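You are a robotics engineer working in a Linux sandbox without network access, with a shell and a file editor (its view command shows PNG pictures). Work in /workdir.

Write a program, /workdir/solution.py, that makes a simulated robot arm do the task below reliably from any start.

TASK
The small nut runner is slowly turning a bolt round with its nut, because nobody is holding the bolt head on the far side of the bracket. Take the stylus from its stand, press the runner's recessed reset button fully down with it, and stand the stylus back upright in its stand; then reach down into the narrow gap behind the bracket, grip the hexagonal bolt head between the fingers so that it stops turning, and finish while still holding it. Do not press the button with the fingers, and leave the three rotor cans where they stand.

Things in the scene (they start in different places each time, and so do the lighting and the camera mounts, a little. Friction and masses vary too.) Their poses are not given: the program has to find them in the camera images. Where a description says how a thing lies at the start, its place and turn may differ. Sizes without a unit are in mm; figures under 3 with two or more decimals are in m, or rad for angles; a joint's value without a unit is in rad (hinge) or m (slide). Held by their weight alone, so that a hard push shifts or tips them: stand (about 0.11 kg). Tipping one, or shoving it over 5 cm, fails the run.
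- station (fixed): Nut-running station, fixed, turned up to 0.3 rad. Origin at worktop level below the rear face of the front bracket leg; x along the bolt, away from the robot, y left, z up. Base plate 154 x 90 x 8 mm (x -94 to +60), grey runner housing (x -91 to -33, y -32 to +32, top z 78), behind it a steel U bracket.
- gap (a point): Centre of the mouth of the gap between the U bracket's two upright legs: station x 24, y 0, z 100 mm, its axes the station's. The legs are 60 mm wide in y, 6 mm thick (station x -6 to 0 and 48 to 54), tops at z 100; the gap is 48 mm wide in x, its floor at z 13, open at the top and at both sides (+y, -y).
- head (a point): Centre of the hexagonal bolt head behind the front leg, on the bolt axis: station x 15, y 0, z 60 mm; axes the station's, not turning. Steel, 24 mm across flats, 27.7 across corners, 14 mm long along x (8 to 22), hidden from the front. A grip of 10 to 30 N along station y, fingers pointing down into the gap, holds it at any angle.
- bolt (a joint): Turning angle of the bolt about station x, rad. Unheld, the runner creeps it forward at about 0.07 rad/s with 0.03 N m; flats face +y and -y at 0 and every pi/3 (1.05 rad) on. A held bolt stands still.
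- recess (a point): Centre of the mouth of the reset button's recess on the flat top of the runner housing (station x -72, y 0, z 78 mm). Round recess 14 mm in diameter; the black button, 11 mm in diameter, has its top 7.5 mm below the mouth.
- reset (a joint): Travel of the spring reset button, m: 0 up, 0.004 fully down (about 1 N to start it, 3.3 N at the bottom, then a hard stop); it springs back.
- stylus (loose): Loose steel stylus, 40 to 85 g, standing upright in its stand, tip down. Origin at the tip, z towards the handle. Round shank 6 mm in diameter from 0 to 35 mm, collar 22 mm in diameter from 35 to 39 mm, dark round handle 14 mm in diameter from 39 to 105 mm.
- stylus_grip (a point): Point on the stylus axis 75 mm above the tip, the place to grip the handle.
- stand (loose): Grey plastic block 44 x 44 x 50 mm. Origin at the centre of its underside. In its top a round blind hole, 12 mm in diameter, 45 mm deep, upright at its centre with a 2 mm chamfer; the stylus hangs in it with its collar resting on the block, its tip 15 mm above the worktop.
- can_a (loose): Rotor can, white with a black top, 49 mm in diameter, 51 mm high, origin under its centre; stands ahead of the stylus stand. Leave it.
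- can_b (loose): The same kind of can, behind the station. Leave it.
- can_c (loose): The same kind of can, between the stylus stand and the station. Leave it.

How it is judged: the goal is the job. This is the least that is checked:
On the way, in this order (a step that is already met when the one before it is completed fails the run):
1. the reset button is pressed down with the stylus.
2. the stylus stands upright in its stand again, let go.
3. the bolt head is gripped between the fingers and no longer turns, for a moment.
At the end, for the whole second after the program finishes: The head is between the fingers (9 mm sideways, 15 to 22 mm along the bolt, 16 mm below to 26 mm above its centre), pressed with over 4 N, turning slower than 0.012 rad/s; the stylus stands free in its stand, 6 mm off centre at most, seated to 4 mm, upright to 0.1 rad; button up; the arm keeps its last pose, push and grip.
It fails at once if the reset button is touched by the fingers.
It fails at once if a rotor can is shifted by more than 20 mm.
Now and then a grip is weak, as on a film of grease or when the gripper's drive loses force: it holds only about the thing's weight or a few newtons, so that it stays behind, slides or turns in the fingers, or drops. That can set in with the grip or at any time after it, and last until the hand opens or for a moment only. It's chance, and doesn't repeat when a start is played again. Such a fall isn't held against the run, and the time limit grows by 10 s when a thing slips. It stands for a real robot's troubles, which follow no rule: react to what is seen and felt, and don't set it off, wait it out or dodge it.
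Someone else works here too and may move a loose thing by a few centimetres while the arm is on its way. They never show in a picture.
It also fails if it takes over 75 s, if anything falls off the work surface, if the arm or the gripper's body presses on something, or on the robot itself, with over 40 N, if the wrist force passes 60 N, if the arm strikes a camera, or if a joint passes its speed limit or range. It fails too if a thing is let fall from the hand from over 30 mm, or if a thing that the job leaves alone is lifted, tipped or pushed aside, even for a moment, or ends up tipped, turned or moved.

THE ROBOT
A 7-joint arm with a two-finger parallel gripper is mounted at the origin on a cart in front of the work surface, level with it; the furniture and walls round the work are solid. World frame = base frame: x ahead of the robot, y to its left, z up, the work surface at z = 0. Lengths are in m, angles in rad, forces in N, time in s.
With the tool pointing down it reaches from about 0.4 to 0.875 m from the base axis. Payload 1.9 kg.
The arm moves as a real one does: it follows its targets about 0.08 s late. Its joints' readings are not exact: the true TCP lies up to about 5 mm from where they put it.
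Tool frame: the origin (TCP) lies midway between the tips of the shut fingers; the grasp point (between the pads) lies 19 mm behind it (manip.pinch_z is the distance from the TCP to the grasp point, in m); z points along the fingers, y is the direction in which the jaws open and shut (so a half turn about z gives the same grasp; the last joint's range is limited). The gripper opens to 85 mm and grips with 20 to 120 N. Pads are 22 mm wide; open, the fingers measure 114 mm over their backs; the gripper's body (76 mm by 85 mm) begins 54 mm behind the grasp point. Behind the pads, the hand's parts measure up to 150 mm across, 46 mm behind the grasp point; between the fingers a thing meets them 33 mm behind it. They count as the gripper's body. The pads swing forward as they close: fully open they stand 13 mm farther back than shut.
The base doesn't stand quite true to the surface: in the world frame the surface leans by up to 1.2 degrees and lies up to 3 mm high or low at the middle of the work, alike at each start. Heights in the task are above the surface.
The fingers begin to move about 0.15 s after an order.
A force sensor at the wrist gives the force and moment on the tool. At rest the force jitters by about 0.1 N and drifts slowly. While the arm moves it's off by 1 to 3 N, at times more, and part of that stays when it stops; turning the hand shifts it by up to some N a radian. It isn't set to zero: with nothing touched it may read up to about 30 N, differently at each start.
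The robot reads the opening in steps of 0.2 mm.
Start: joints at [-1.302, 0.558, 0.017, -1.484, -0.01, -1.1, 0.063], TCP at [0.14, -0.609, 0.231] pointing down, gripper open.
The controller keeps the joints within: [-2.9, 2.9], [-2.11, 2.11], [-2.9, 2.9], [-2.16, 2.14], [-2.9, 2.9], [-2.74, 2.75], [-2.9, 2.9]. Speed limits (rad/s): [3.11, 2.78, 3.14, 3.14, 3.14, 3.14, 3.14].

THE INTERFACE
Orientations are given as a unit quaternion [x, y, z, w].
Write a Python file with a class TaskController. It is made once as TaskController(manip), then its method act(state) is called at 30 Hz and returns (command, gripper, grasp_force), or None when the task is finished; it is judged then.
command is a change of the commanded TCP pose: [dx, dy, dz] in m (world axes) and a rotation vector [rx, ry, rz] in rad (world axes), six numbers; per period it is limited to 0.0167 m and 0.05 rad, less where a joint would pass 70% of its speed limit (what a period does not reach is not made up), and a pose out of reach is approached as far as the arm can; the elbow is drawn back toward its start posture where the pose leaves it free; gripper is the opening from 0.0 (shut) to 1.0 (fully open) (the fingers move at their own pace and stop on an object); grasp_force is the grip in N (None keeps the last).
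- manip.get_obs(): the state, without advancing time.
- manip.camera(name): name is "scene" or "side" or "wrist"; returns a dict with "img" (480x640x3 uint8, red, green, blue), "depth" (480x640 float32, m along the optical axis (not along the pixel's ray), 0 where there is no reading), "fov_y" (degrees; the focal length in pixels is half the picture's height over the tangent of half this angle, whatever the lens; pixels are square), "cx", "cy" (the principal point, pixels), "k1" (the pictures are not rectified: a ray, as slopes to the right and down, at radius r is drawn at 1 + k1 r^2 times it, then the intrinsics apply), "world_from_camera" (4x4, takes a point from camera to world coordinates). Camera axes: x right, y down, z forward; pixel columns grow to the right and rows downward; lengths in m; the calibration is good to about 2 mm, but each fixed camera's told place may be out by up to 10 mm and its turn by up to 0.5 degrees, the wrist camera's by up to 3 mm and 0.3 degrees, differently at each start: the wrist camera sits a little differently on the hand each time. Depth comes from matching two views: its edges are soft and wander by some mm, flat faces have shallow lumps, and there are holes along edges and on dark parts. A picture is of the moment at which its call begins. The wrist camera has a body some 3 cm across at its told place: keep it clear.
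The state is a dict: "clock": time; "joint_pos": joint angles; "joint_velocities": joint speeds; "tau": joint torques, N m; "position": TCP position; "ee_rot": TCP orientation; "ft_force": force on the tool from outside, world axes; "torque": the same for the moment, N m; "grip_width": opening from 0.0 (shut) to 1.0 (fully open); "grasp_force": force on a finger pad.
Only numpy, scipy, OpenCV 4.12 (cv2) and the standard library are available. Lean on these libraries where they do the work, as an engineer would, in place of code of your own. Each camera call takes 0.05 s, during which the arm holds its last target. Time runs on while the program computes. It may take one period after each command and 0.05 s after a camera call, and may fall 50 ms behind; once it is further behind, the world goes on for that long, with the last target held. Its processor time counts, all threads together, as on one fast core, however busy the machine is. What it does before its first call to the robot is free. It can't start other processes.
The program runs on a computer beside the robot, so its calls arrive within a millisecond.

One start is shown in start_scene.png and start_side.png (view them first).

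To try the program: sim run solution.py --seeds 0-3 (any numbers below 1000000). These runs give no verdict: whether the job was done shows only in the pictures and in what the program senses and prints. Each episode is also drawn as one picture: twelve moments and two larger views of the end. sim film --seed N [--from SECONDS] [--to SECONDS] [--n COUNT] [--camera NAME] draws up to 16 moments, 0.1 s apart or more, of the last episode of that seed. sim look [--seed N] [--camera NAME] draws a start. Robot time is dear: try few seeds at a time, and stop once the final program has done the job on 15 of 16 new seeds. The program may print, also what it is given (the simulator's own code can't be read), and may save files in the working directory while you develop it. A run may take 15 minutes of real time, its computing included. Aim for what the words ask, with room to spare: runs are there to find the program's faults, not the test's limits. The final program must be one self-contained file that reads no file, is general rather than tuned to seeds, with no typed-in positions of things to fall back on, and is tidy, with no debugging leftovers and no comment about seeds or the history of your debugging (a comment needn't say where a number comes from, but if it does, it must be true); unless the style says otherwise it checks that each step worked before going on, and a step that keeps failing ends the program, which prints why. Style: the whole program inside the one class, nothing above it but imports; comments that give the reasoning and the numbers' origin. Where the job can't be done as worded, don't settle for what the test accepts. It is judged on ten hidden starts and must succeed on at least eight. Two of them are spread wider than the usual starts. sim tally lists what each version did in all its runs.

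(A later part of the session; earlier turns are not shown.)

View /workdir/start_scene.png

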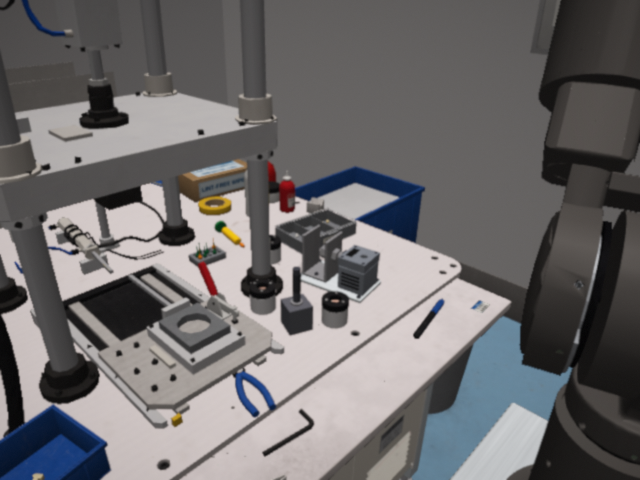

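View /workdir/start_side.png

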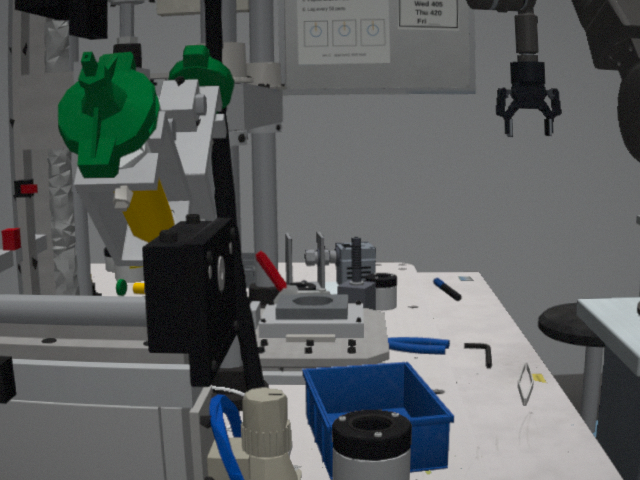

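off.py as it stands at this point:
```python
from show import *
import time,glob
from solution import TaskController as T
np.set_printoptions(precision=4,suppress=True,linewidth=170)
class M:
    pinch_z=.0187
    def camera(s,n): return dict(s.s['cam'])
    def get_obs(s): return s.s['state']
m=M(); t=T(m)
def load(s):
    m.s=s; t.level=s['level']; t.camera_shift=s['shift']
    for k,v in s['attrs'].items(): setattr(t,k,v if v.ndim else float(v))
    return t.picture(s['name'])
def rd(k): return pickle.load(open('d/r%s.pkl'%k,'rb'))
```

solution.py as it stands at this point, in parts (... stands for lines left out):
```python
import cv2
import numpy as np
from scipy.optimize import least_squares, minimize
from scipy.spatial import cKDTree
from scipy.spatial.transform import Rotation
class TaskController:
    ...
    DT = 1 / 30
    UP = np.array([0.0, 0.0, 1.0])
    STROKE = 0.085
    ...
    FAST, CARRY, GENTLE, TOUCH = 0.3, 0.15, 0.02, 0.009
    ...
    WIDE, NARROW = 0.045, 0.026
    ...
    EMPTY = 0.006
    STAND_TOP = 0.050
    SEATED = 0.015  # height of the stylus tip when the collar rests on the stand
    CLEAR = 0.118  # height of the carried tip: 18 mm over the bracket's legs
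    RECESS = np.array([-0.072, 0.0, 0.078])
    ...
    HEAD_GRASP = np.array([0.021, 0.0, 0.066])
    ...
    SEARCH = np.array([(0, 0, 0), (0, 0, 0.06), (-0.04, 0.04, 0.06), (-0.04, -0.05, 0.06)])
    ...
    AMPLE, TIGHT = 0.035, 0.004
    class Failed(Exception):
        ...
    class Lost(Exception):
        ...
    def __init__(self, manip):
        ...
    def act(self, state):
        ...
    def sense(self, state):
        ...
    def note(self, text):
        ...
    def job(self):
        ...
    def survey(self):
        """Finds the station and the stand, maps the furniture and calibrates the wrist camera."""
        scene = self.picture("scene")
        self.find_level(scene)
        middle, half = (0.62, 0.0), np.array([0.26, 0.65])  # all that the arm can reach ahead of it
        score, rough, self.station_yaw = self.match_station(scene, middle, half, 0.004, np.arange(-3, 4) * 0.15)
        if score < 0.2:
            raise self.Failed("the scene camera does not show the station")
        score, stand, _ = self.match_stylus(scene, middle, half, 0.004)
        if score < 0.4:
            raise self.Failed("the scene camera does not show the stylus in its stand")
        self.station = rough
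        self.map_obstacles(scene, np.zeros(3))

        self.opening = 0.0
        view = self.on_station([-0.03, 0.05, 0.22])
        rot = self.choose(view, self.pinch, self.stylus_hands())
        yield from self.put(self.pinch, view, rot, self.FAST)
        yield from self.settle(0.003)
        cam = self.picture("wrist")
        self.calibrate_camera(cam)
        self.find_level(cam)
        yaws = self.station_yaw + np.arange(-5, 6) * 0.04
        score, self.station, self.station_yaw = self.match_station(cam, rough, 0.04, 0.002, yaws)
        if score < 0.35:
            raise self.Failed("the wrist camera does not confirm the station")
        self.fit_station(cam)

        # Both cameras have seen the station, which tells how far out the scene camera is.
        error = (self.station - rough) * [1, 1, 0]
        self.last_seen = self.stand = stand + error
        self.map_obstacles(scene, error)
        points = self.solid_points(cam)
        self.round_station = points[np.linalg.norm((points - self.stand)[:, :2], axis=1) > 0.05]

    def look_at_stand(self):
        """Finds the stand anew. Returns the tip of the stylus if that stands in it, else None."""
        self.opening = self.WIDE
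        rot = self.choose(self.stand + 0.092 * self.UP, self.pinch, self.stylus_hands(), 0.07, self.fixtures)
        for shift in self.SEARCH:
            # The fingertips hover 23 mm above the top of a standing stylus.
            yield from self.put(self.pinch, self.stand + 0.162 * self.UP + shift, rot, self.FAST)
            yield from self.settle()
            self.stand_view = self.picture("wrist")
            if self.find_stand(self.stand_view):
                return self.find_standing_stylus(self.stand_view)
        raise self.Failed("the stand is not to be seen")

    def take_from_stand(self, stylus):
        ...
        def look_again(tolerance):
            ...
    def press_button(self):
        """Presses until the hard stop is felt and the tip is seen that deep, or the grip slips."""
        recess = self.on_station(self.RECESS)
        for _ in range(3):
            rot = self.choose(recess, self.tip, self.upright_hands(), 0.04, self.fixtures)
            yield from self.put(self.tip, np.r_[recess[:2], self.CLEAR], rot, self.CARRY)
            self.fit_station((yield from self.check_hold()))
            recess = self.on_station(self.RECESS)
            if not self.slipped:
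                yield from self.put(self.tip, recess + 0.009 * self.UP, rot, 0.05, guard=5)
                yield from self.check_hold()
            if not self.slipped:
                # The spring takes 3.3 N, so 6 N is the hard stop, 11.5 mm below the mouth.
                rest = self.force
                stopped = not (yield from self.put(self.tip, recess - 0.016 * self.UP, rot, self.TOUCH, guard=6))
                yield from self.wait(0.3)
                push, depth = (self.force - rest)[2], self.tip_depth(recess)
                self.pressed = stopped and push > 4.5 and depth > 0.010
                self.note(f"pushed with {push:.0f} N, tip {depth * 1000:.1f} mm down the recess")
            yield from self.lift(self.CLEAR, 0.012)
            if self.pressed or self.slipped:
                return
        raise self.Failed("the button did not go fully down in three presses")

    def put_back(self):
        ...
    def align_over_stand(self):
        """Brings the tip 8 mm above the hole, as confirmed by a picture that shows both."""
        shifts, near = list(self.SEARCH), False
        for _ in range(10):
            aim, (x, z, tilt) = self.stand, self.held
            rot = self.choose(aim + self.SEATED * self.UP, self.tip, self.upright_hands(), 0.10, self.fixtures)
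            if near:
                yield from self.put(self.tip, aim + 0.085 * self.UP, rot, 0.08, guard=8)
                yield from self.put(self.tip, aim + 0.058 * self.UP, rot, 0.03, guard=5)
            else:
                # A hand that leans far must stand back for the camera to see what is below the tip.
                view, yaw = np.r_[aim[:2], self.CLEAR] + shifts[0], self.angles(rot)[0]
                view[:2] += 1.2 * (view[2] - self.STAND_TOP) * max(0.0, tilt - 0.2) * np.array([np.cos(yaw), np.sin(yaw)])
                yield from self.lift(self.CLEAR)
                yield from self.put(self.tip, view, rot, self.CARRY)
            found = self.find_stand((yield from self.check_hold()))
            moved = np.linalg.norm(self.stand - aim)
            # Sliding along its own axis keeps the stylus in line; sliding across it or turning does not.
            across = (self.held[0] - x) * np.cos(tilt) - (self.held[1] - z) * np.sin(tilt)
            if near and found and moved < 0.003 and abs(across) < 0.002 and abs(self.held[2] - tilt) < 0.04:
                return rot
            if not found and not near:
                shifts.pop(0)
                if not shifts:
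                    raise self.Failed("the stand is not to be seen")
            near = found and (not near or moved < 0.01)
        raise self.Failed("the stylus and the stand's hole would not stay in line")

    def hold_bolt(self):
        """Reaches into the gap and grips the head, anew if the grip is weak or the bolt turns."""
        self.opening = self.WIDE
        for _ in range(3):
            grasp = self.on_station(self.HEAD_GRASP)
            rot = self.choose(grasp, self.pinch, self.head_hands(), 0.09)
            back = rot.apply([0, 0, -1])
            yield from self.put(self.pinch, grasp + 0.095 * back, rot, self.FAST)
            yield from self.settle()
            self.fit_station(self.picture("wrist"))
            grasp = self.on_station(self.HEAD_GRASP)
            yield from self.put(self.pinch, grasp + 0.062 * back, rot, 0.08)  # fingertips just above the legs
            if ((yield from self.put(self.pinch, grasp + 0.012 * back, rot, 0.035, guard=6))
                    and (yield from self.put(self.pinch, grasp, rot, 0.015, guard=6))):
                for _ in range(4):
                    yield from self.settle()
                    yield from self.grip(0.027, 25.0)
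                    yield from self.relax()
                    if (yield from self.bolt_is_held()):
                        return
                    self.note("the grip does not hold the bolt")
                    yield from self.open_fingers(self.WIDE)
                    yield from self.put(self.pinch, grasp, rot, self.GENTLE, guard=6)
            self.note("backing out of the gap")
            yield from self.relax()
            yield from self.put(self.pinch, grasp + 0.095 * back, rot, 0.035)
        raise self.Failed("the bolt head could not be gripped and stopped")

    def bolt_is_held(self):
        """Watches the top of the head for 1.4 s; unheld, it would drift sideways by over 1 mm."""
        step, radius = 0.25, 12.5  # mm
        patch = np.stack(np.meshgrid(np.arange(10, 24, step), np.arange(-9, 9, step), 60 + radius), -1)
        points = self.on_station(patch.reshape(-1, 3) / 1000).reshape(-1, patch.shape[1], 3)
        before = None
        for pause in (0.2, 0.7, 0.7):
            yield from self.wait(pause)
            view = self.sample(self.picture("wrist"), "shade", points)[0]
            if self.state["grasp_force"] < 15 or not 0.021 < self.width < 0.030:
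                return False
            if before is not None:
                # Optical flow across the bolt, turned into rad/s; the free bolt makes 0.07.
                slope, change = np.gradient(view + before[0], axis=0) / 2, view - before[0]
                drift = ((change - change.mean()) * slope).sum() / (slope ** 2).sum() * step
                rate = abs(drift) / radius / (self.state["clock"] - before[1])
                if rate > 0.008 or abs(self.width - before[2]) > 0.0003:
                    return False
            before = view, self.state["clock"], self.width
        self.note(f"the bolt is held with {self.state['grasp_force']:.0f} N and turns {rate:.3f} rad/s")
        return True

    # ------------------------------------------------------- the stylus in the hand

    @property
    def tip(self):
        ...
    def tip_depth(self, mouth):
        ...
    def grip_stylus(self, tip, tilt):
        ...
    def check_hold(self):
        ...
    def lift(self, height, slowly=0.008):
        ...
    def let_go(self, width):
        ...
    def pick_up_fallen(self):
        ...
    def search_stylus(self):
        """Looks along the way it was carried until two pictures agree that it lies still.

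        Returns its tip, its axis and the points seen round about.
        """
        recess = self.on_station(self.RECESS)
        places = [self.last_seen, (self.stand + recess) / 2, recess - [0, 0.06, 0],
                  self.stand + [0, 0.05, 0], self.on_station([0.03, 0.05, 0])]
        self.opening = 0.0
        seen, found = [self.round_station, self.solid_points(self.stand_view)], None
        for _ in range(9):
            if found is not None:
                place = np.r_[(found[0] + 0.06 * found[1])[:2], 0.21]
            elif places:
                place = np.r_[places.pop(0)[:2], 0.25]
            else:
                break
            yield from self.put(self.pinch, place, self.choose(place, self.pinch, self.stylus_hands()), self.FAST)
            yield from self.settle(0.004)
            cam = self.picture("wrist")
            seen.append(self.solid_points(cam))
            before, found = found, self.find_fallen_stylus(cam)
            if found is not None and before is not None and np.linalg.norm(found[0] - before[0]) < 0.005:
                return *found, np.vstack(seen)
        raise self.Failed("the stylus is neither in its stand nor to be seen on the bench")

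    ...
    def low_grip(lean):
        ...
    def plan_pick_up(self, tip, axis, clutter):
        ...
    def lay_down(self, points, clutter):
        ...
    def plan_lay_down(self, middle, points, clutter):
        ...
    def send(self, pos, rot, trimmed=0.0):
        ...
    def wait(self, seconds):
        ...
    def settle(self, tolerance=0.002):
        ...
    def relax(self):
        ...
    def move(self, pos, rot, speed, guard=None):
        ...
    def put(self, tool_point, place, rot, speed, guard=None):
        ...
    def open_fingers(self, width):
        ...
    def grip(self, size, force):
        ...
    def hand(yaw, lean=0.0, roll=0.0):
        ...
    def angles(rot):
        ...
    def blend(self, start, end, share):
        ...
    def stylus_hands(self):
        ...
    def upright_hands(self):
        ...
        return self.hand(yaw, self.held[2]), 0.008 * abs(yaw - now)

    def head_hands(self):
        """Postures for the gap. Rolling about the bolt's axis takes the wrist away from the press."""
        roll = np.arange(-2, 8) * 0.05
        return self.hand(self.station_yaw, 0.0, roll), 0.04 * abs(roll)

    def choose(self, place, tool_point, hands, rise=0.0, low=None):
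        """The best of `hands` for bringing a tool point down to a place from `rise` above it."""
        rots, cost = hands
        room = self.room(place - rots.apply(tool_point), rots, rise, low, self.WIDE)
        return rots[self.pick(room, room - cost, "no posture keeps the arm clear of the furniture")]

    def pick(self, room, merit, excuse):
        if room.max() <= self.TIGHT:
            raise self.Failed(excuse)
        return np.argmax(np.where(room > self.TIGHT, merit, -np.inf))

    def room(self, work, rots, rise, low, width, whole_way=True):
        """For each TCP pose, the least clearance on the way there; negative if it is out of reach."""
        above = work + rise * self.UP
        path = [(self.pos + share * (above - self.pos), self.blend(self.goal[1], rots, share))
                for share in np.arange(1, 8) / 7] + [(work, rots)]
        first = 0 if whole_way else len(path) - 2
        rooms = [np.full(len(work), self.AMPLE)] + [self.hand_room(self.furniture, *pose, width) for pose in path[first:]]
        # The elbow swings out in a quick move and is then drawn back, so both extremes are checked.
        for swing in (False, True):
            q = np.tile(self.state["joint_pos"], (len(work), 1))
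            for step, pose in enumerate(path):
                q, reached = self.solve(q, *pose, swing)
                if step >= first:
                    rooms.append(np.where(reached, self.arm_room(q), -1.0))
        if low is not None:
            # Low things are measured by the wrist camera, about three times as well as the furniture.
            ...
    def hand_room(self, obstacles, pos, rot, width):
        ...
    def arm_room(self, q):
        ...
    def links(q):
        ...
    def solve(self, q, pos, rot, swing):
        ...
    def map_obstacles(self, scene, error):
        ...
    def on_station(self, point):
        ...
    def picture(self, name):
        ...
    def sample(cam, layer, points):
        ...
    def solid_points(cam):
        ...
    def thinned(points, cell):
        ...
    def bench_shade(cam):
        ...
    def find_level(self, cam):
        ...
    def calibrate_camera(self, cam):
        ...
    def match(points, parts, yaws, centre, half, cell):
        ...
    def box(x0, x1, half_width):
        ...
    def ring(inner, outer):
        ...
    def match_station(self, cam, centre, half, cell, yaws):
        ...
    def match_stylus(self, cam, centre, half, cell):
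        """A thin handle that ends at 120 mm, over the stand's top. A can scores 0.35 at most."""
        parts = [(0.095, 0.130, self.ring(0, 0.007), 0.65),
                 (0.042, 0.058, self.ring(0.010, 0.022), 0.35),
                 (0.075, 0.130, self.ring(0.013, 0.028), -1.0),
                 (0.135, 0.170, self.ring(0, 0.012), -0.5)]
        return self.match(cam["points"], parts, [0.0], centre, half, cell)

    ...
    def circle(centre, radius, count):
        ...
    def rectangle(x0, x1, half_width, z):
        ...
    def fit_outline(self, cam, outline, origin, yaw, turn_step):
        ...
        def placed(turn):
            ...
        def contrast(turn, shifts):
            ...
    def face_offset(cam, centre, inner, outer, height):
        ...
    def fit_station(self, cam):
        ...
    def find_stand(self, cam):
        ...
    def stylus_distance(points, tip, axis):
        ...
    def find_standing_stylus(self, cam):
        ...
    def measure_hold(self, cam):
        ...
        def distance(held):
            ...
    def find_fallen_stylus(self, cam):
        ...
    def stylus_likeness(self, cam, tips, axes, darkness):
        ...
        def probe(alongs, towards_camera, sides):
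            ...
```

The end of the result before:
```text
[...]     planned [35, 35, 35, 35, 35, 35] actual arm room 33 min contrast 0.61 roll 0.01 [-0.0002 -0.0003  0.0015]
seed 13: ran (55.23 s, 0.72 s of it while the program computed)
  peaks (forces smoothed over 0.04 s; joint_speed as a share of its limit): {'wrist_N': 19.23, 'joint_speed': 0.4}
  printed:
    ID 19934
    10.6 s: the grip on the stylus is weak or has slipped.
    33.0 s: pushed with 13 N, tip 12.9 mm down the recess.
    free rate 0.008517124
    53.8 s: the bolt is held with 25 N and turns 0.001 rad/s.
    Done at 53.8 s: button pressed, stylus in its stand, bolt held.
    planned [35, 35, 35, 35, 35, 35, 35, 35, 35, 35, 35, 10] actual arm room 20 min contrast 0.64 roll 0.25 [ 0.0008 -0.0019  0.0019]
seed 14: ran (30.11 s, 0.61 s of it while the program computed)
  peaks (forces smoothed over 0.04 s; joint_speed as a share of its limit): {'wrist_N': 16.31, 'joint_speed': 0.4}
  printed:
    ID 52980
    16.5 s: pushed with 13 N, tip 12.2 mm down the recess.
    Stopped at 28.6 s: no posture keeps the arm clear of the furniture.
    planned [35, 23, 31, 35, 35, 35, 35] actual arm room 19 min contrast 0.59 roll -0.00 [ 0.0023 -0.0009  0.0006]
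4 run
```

```bash
cd /workdir; cat > t4.py <<'E'
from off import *
def setup(S):
    t.level=np.eye(4); m.s=S[0]; c=t.picture('scene'); t.goal=t.sent=(t.pos,t.rot); t.find_level(c)
    sc,rough,_=t.match_station(c,(.62,0),np.array([.26,.65]),.004,np.arange(-3,4)*.15)
    load(S[-1]); t.goal=(t.pos,t.rot); t.map_obstacles(c,(S[2]['attrs']['station']-rough)*[1,1,0])
if __name__=='__main__':
  for k in (52980,19934):
    S,L=rd(k); setup(S); 
    if k==19934: load(S[-7]); t.goal=(t.pos,t.rot)
    print(t.station,t.station_yaw,t.stand,t.pos,t.angles(t.rot))
    rots,cost=t.head_hands(); w=t.on_station(t.HEAD_GRASP)-rots.apply(t.pinch)
    print(t.room(w,rots,.09,None,.045),t.room(w,rots,.09,None,.045,False))
  patch=np.stack(np.meshgrid(np.arange(9,23,.25),np.arange(-10,10,.25),72.5),-1); out=[]
  for k,idx in ((64191,(-5,-4)),(19934,(-5,-4)),(42390,(14,15)),(64191,(-3,-2)),(19934,(-3,-2)),(42390,(16,17)),(1466,(-3,-2)),(27228,(-3,-2)),(42958,(-3,-2))):
    S,L=rd(k); V=[]
    for i in idx:
        c=load(S[i]); P=t.on_station(patch.reshape(-1,3)/1000).reshape(-1,patch.shape[1],3); V.append(t.sample(c,'shade',P)[0])
    a,b=V; sl=np.gradient(a+b,axis=0)/2; ch=b-a; ch-=np.median(ch)
    f=[abs(cv2.blur(ch*sl,(20,16))/(cv2.blur(sl**2,(20,16))+lam)).max()*.25/12.5/.75 for lam in (.3,1,3)]
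    print(k,idx,np.array(f)); out.append(cv2.resize(np.clip(np.vstack([a*1.5,b*1.5,128+ch*6]),0,255).astype(np.uint8),None,fx=3,fy=3))
  cv2.imwrite('a.png',np.hstack(out))
  for f in sorted(glob.glob('d/start*'))[:12]:
    d=pickle.load(open(f,'rb')); t.level=np.eye(4); m.s=dict(cam=d['scene'],state=d['st'])
    c=t.picture('scene'); t.goal=t.sent=(t.pos,t.rot); t.find_level(c)
    b=t.match_stylus(c,(.62,0),np.array([.26,.65]),.004); p=c['points']; c['points']=p[(np.linalg.norm(p[:,:2]-b[1][:2],axis=1)>.03)]; b2=t.match_stylus(c,(.62,0),np.array([.26,.65]),.004)
    print('%.2f/%.2f'%(b[0],b2[0]),b[1],b2[1])
E
python3 t4.py
```

View /workdir/a.png

```text
[ 0.5942 -0.2645  0.0002] 0.21908414482834168 [ 0.5536 -0.1113  0.    ] [ 0.5547 -0.1097  0.1417] [-2.5727  0.1492 -0.0038]
[-0.0368 -0.0332 -0.0288 -0.0239 -0.0218 -0.0197 -0.0175 -0.0153 -0.013  -0.0107] [-0.0258 -0.0213 -0.0085  0.006   0.02    0.035   0.035   0.035   0.035   0.035 ]
[ 0.5901 -0.298  -0.0002] -0.09798117735283975 [ 0.4984 -0.0913  0.0007] [ 0.4995 -0.0886  0.1439] [-1.9122  0.1523 -0.0022]
[-0.014  -0.0102 -0.0062 -0.0022  0.0012  0.0041  0.0073  0.0094  0.0114  0.0134] [0.0012 0.0182 0.0319 0.035  0.035  0.035  0.035  0.035  0.035  0.035 ]
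64191 (-5, -4) [0.0933 0.0912 0.0856]
19934 (-5, -4) [0.0683 0.0602 0.0521]
42390 (14, 15) [0.0731 0.0647 0.0495]
64191 (-3, -2) [0.0112 0.0111 0.0109]
19934 (-3, -2) [0.0123 0.0092 0.0078]
42390 (16, 17) [0.0093 0.0074 0.0046]
1466 (-3, -2) [0.0078 0.0054 0.0035]
27228 (-3, -2) [0.0098 0.0068 0.0049]
42958 (-3, -2) [0.0135 0.0091 0.0053]
0.80/0.57 [ 0.514 -0.068  0.   ] [0.618 0.364 0.   ]
0.82/0.53 [ 0.546 -0.132  0.   ] [0.63  0.028 0.   ]
0.79/0.50 [ 0.482 -0.092  0.   ] [0.626 0.372 0.   ]
0.77/0.46 [ 0.466 -0.156  0.   ] [0.646 0.028 0.   ]
0.68/0.45 [ 0.514 -0.16   0.   ] [0.638 0.04  0.   ]
0.76/0.60 [ 0.446 -0.072  0.   ] [0.614 0.356 0.   ]
0.83/0.44 [ 0.498 -0.096  0.   ] [0.638 0.032 0.   ]
0.72/0.59 [ 0.47  -0.148  0.   ] [0.646 0.036 0.   ]
0.84/0.55 [ 0.482 -0.132  0.   ] [0.606 0.36  0.   ]
0.77/0.54 [ 0.498 -0.088  0.   ] [0.638 0.04  0.   ]
0.80/0.61 [ 0.478 -0.08   0.   ] [0.63  0.044 0.   ]
0.73/0.57 [ 0.546 -0.132  0.   ] [0.634 0.032 0.   ]
```

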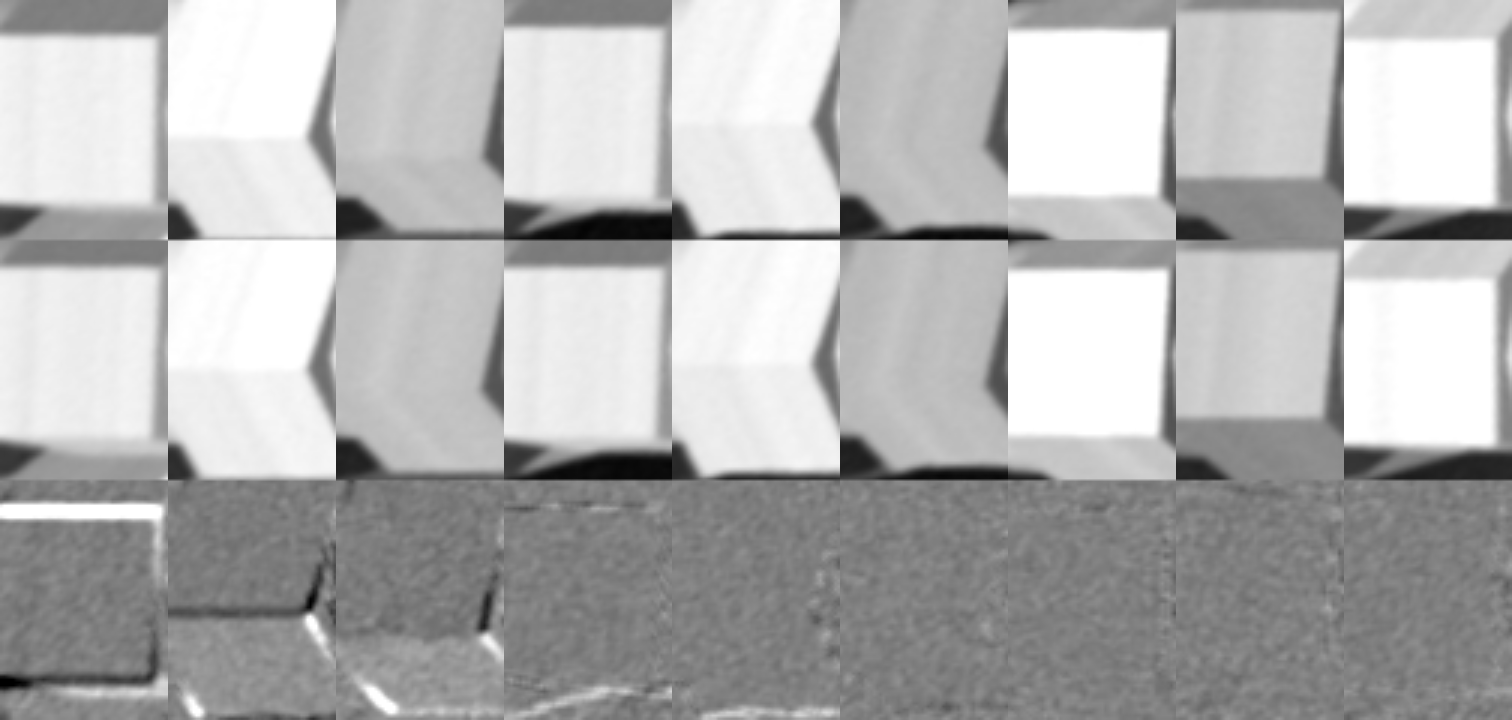

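```bash
cd /workdir; python3 - <<'E'
import re
s=open('solution.py').read()
def rep(name,new):
    global s
    m=re.search(r'(    @staticmethod\n)?    def %s\(.*?(?=\n    (def |@static|@prop|# ---)|\Z)'%name,s,re.S)
    s=s[:m.start()]+new.strip('\n')+'\n'+s[m.end():]
def sub(a,b):
    global s
    assert a in s,a
    s=s.replace(a,b)
rep('bolt_is_held','''
    def bolt_is_held(self):
        """Watches the grip and the top of the head for 1.2 s; unheld, that would drift sideways by 1 mm."""
        step, radius, period = 0.25, 12.5, 1.2  # mm, mm, s
        patch = np.stack(np.meshgrid(np.arange(10, 23, step), np.arange(-8, 8, step), 60 + radius), -1)
        points = self.on_station(patch.reshape(-1, 3) / 1000).reshape(-1, patch.shape[1], 3)
        yield from self.wait(0.3)
        first, width = self.sample(self.picture("wrist"), "shade", points)[0], self.width
        for _ in range(round(period / self.DT)):
            yield self.send(*self.goal)
            if self.state["grasp_force"] < 15 or not 0.021 < self.width < 0.030 or abs(self.width - width) > 0.0005:
                return False
        second = self.sample(self.picture("wrist"), "shade", points)[0]
        # Optical flow across the bolt in 5 x 4 mm windows, as only the hexagon's edges show it.
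        # The 3 keeps the noise of blank windows down.
        slope, change = np.gradient(first + second, axis=0) / 2, second - first
        flow = cv2.blur((change - np.median(change)) * slope, (20, 16)) / (cv2.blur(slope ** 2, (20, 16)) + 3)
        rate = abs(flow).max() * step / radius / period
        self.note(f"the bolt is gripped with {self.state['grasp_force']:.0f} N and turns {rate:.3f} rad/s at most")
        return rate < 0.012 and self.state["grasp_force"] > 15
''')
rep('choose','''
    def choose(self, place, tool_point, hands, rise=0.0, low=None):
        """The best of `hands()` for bringing a tool point down to a place from `rise` above it.

        If the straight way there passes close to the furniture, the hand first goes to the open
        space in front of the station.
        """
        def rate(place, tool_point, hands, rise, low, whole_way=True):
            rots, cost = hands()
            return rots, cost, self.room(place - rots.apply(tool_point), rots, rise, low, self.WIDE, whole_way)

        excuse = "no posture keeps the arm clear of the furniture"
        rots, cost, room = rate(place, tool_point, hands, rise, low)
        if room.max() < 0.018 and rate(place, tool_point, hands, rise, low, False)[2].max() > room.max() + 0.008:
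            if self.held is not None:
                yield from self.lift(self.CLEAR)
            front = self.on_station([-0.09, 0.0, 0.22])
            rots, cost, room = rate(front, self.pinch, self.stylus_hands, 0.0, None)
            yield from self.put(self.pinch, front, rots[self.pick(room, room - cost, excuse)], 0.2)
            rots, cost, room = rate(place, tool_point, hands, rise, low)
        return rots[self.pick(room, room - cost, excuse)]
''')
sub("            yield from self.put(self.pinch, place, self.choose(place, self.pinch, self.stylus_hands()), self.FAST)\n","            rot = self.choose(place, self.pinch, self.stylus_hands())\n            yield from self.put(self.pinch, place, rot, self.FAST)\n")
s=s.replace("rot = self.choose(","rot = yield from self.choose(")
s=re.sub(r"self\.(stylus|upright|head)_hands\(\)",r"self.\1_hands",s)
sub('''                self.pressed = stopped and push > 4.5 and depth > 0.010
''','''                self.pressed = push > 4.5 and depth > 0.010
                # The hand aims 4.5 mm past the stop: if that met no resistance, the grip gave way.
                self.slipped |= not stopped
''')
sub('''        """A thin handle that ends at 120 mm, over the stand's top. A can scores 0.35 at most."""
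        parts = [(0.095, 0.130, self.ring(0, 0.007), 0.65),
                 (0.042, 0.058, self.ring(0.010, 0.022), 0.35),
''','''        """A thin handle that ends at 120 mm, over a top at 50 mm that is no wider than the stand's."""
        parts = [(0.095, 0.130, self.ring(0, 0.007), 0.55),
                 (0.042, 0.058, self.ring(0.010, 0.022), 0.45),
                 (0.030, 0.090, self.ring(0.036, 0.046), -0.5),
''')
sub("            if near:\n                yield from self.put(self.tip, aim + 0.085","            if near and np.linalg.norm((self.pos + self.rot.apply(self.tip) - aim)[:2]) < 0.17:\n                yield from self.put(self.tip, aim + 0.085") if 0 else None
open('solution.py','w').write(s)
E
python3 - <<'E'
from off import *
for f in sorted(glob.glob('d/start*'))+sorted(glob.glob('d/r*')):
    d=pickle.load(open(f,'rb')); t=T(m); m.s=dict(cam=d['scene'],state=d['st']) if 'start' in f else None
    if m.s is None: continue
    c=t.picture('scene'); t.goal=t.sent=(t.pos,t.rot); t.find_level(c)
    b=t.match_stylus(c,(.62,0),np.array([.26,.65]),.004); p=c['points']; c['points']=p[(np.linalg.norm(p[:,:2]-b[1][:2],axis=1)>.03)]; b2=t.match_stylus(c,(.62,0),np.array([.26,.65]),.004)
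    print('%.2f/%.2f'%(b[0],b2[0]),b[1][:2],b2[1][:2])
E
```

```text
0.77/0.41 [ 0.514 -0.068] [0.618 0.364]
0.79/0.43 [ 0.546 -0.132] [ 0.458 -0.124]
0.76/0.36 [ 0.482 -0.092] [ 0.69  -0.192]
0.73/0.43 [ 0.466 -0.156] [ 0.498 -0.084]
0.66/0.40 [ 0.514 -0.16 ] [ 0.466 -0.076]
0.72/0.48 [ 0.446 -0.072] [0.614 0.356]
0.78/0.37 [ 0.498 -0.096] [ 0.438 -0.156]
0.70/0.42 [ 0.47  -0.148] [ 0.49  -0.052]
0.81/0.39 [ 0.482 -0.132] [ 0.434 -0.228]
0.76/0.40 [ 0.502 -0.092] [ 0.442 -0.156]
0.75/0.39 [ 0.478 -0.08 ] [ 0.45  -0.172]
0.70/0.39 [ 0.546 -0.132] [ 0.45  -0.168]
0.73/0.43 [ 0.47  -0.012] [0.61  0.368]
0.74/0.37 [ 0.546 -0.116] [ 0.446 -0.116]
0.79/0.39 [ 0.474 -0.04 ] [ 0.566 -0.052]
0.74/0.41 [ 0.514 -0.068] [ 0.478 -0.164]
0.65/0.34 [ 0.526 -0.104] [ 0.682 -0.196]
0.71/0.43 [ 0.558 -0.112] [ 0.446 -0.092]
0.71/0.36 [ 0.506 -0.072] [0.614 0.364]
0.70/0.41 [ 0.49  -0.132] [ 0.49  -0.044]
```

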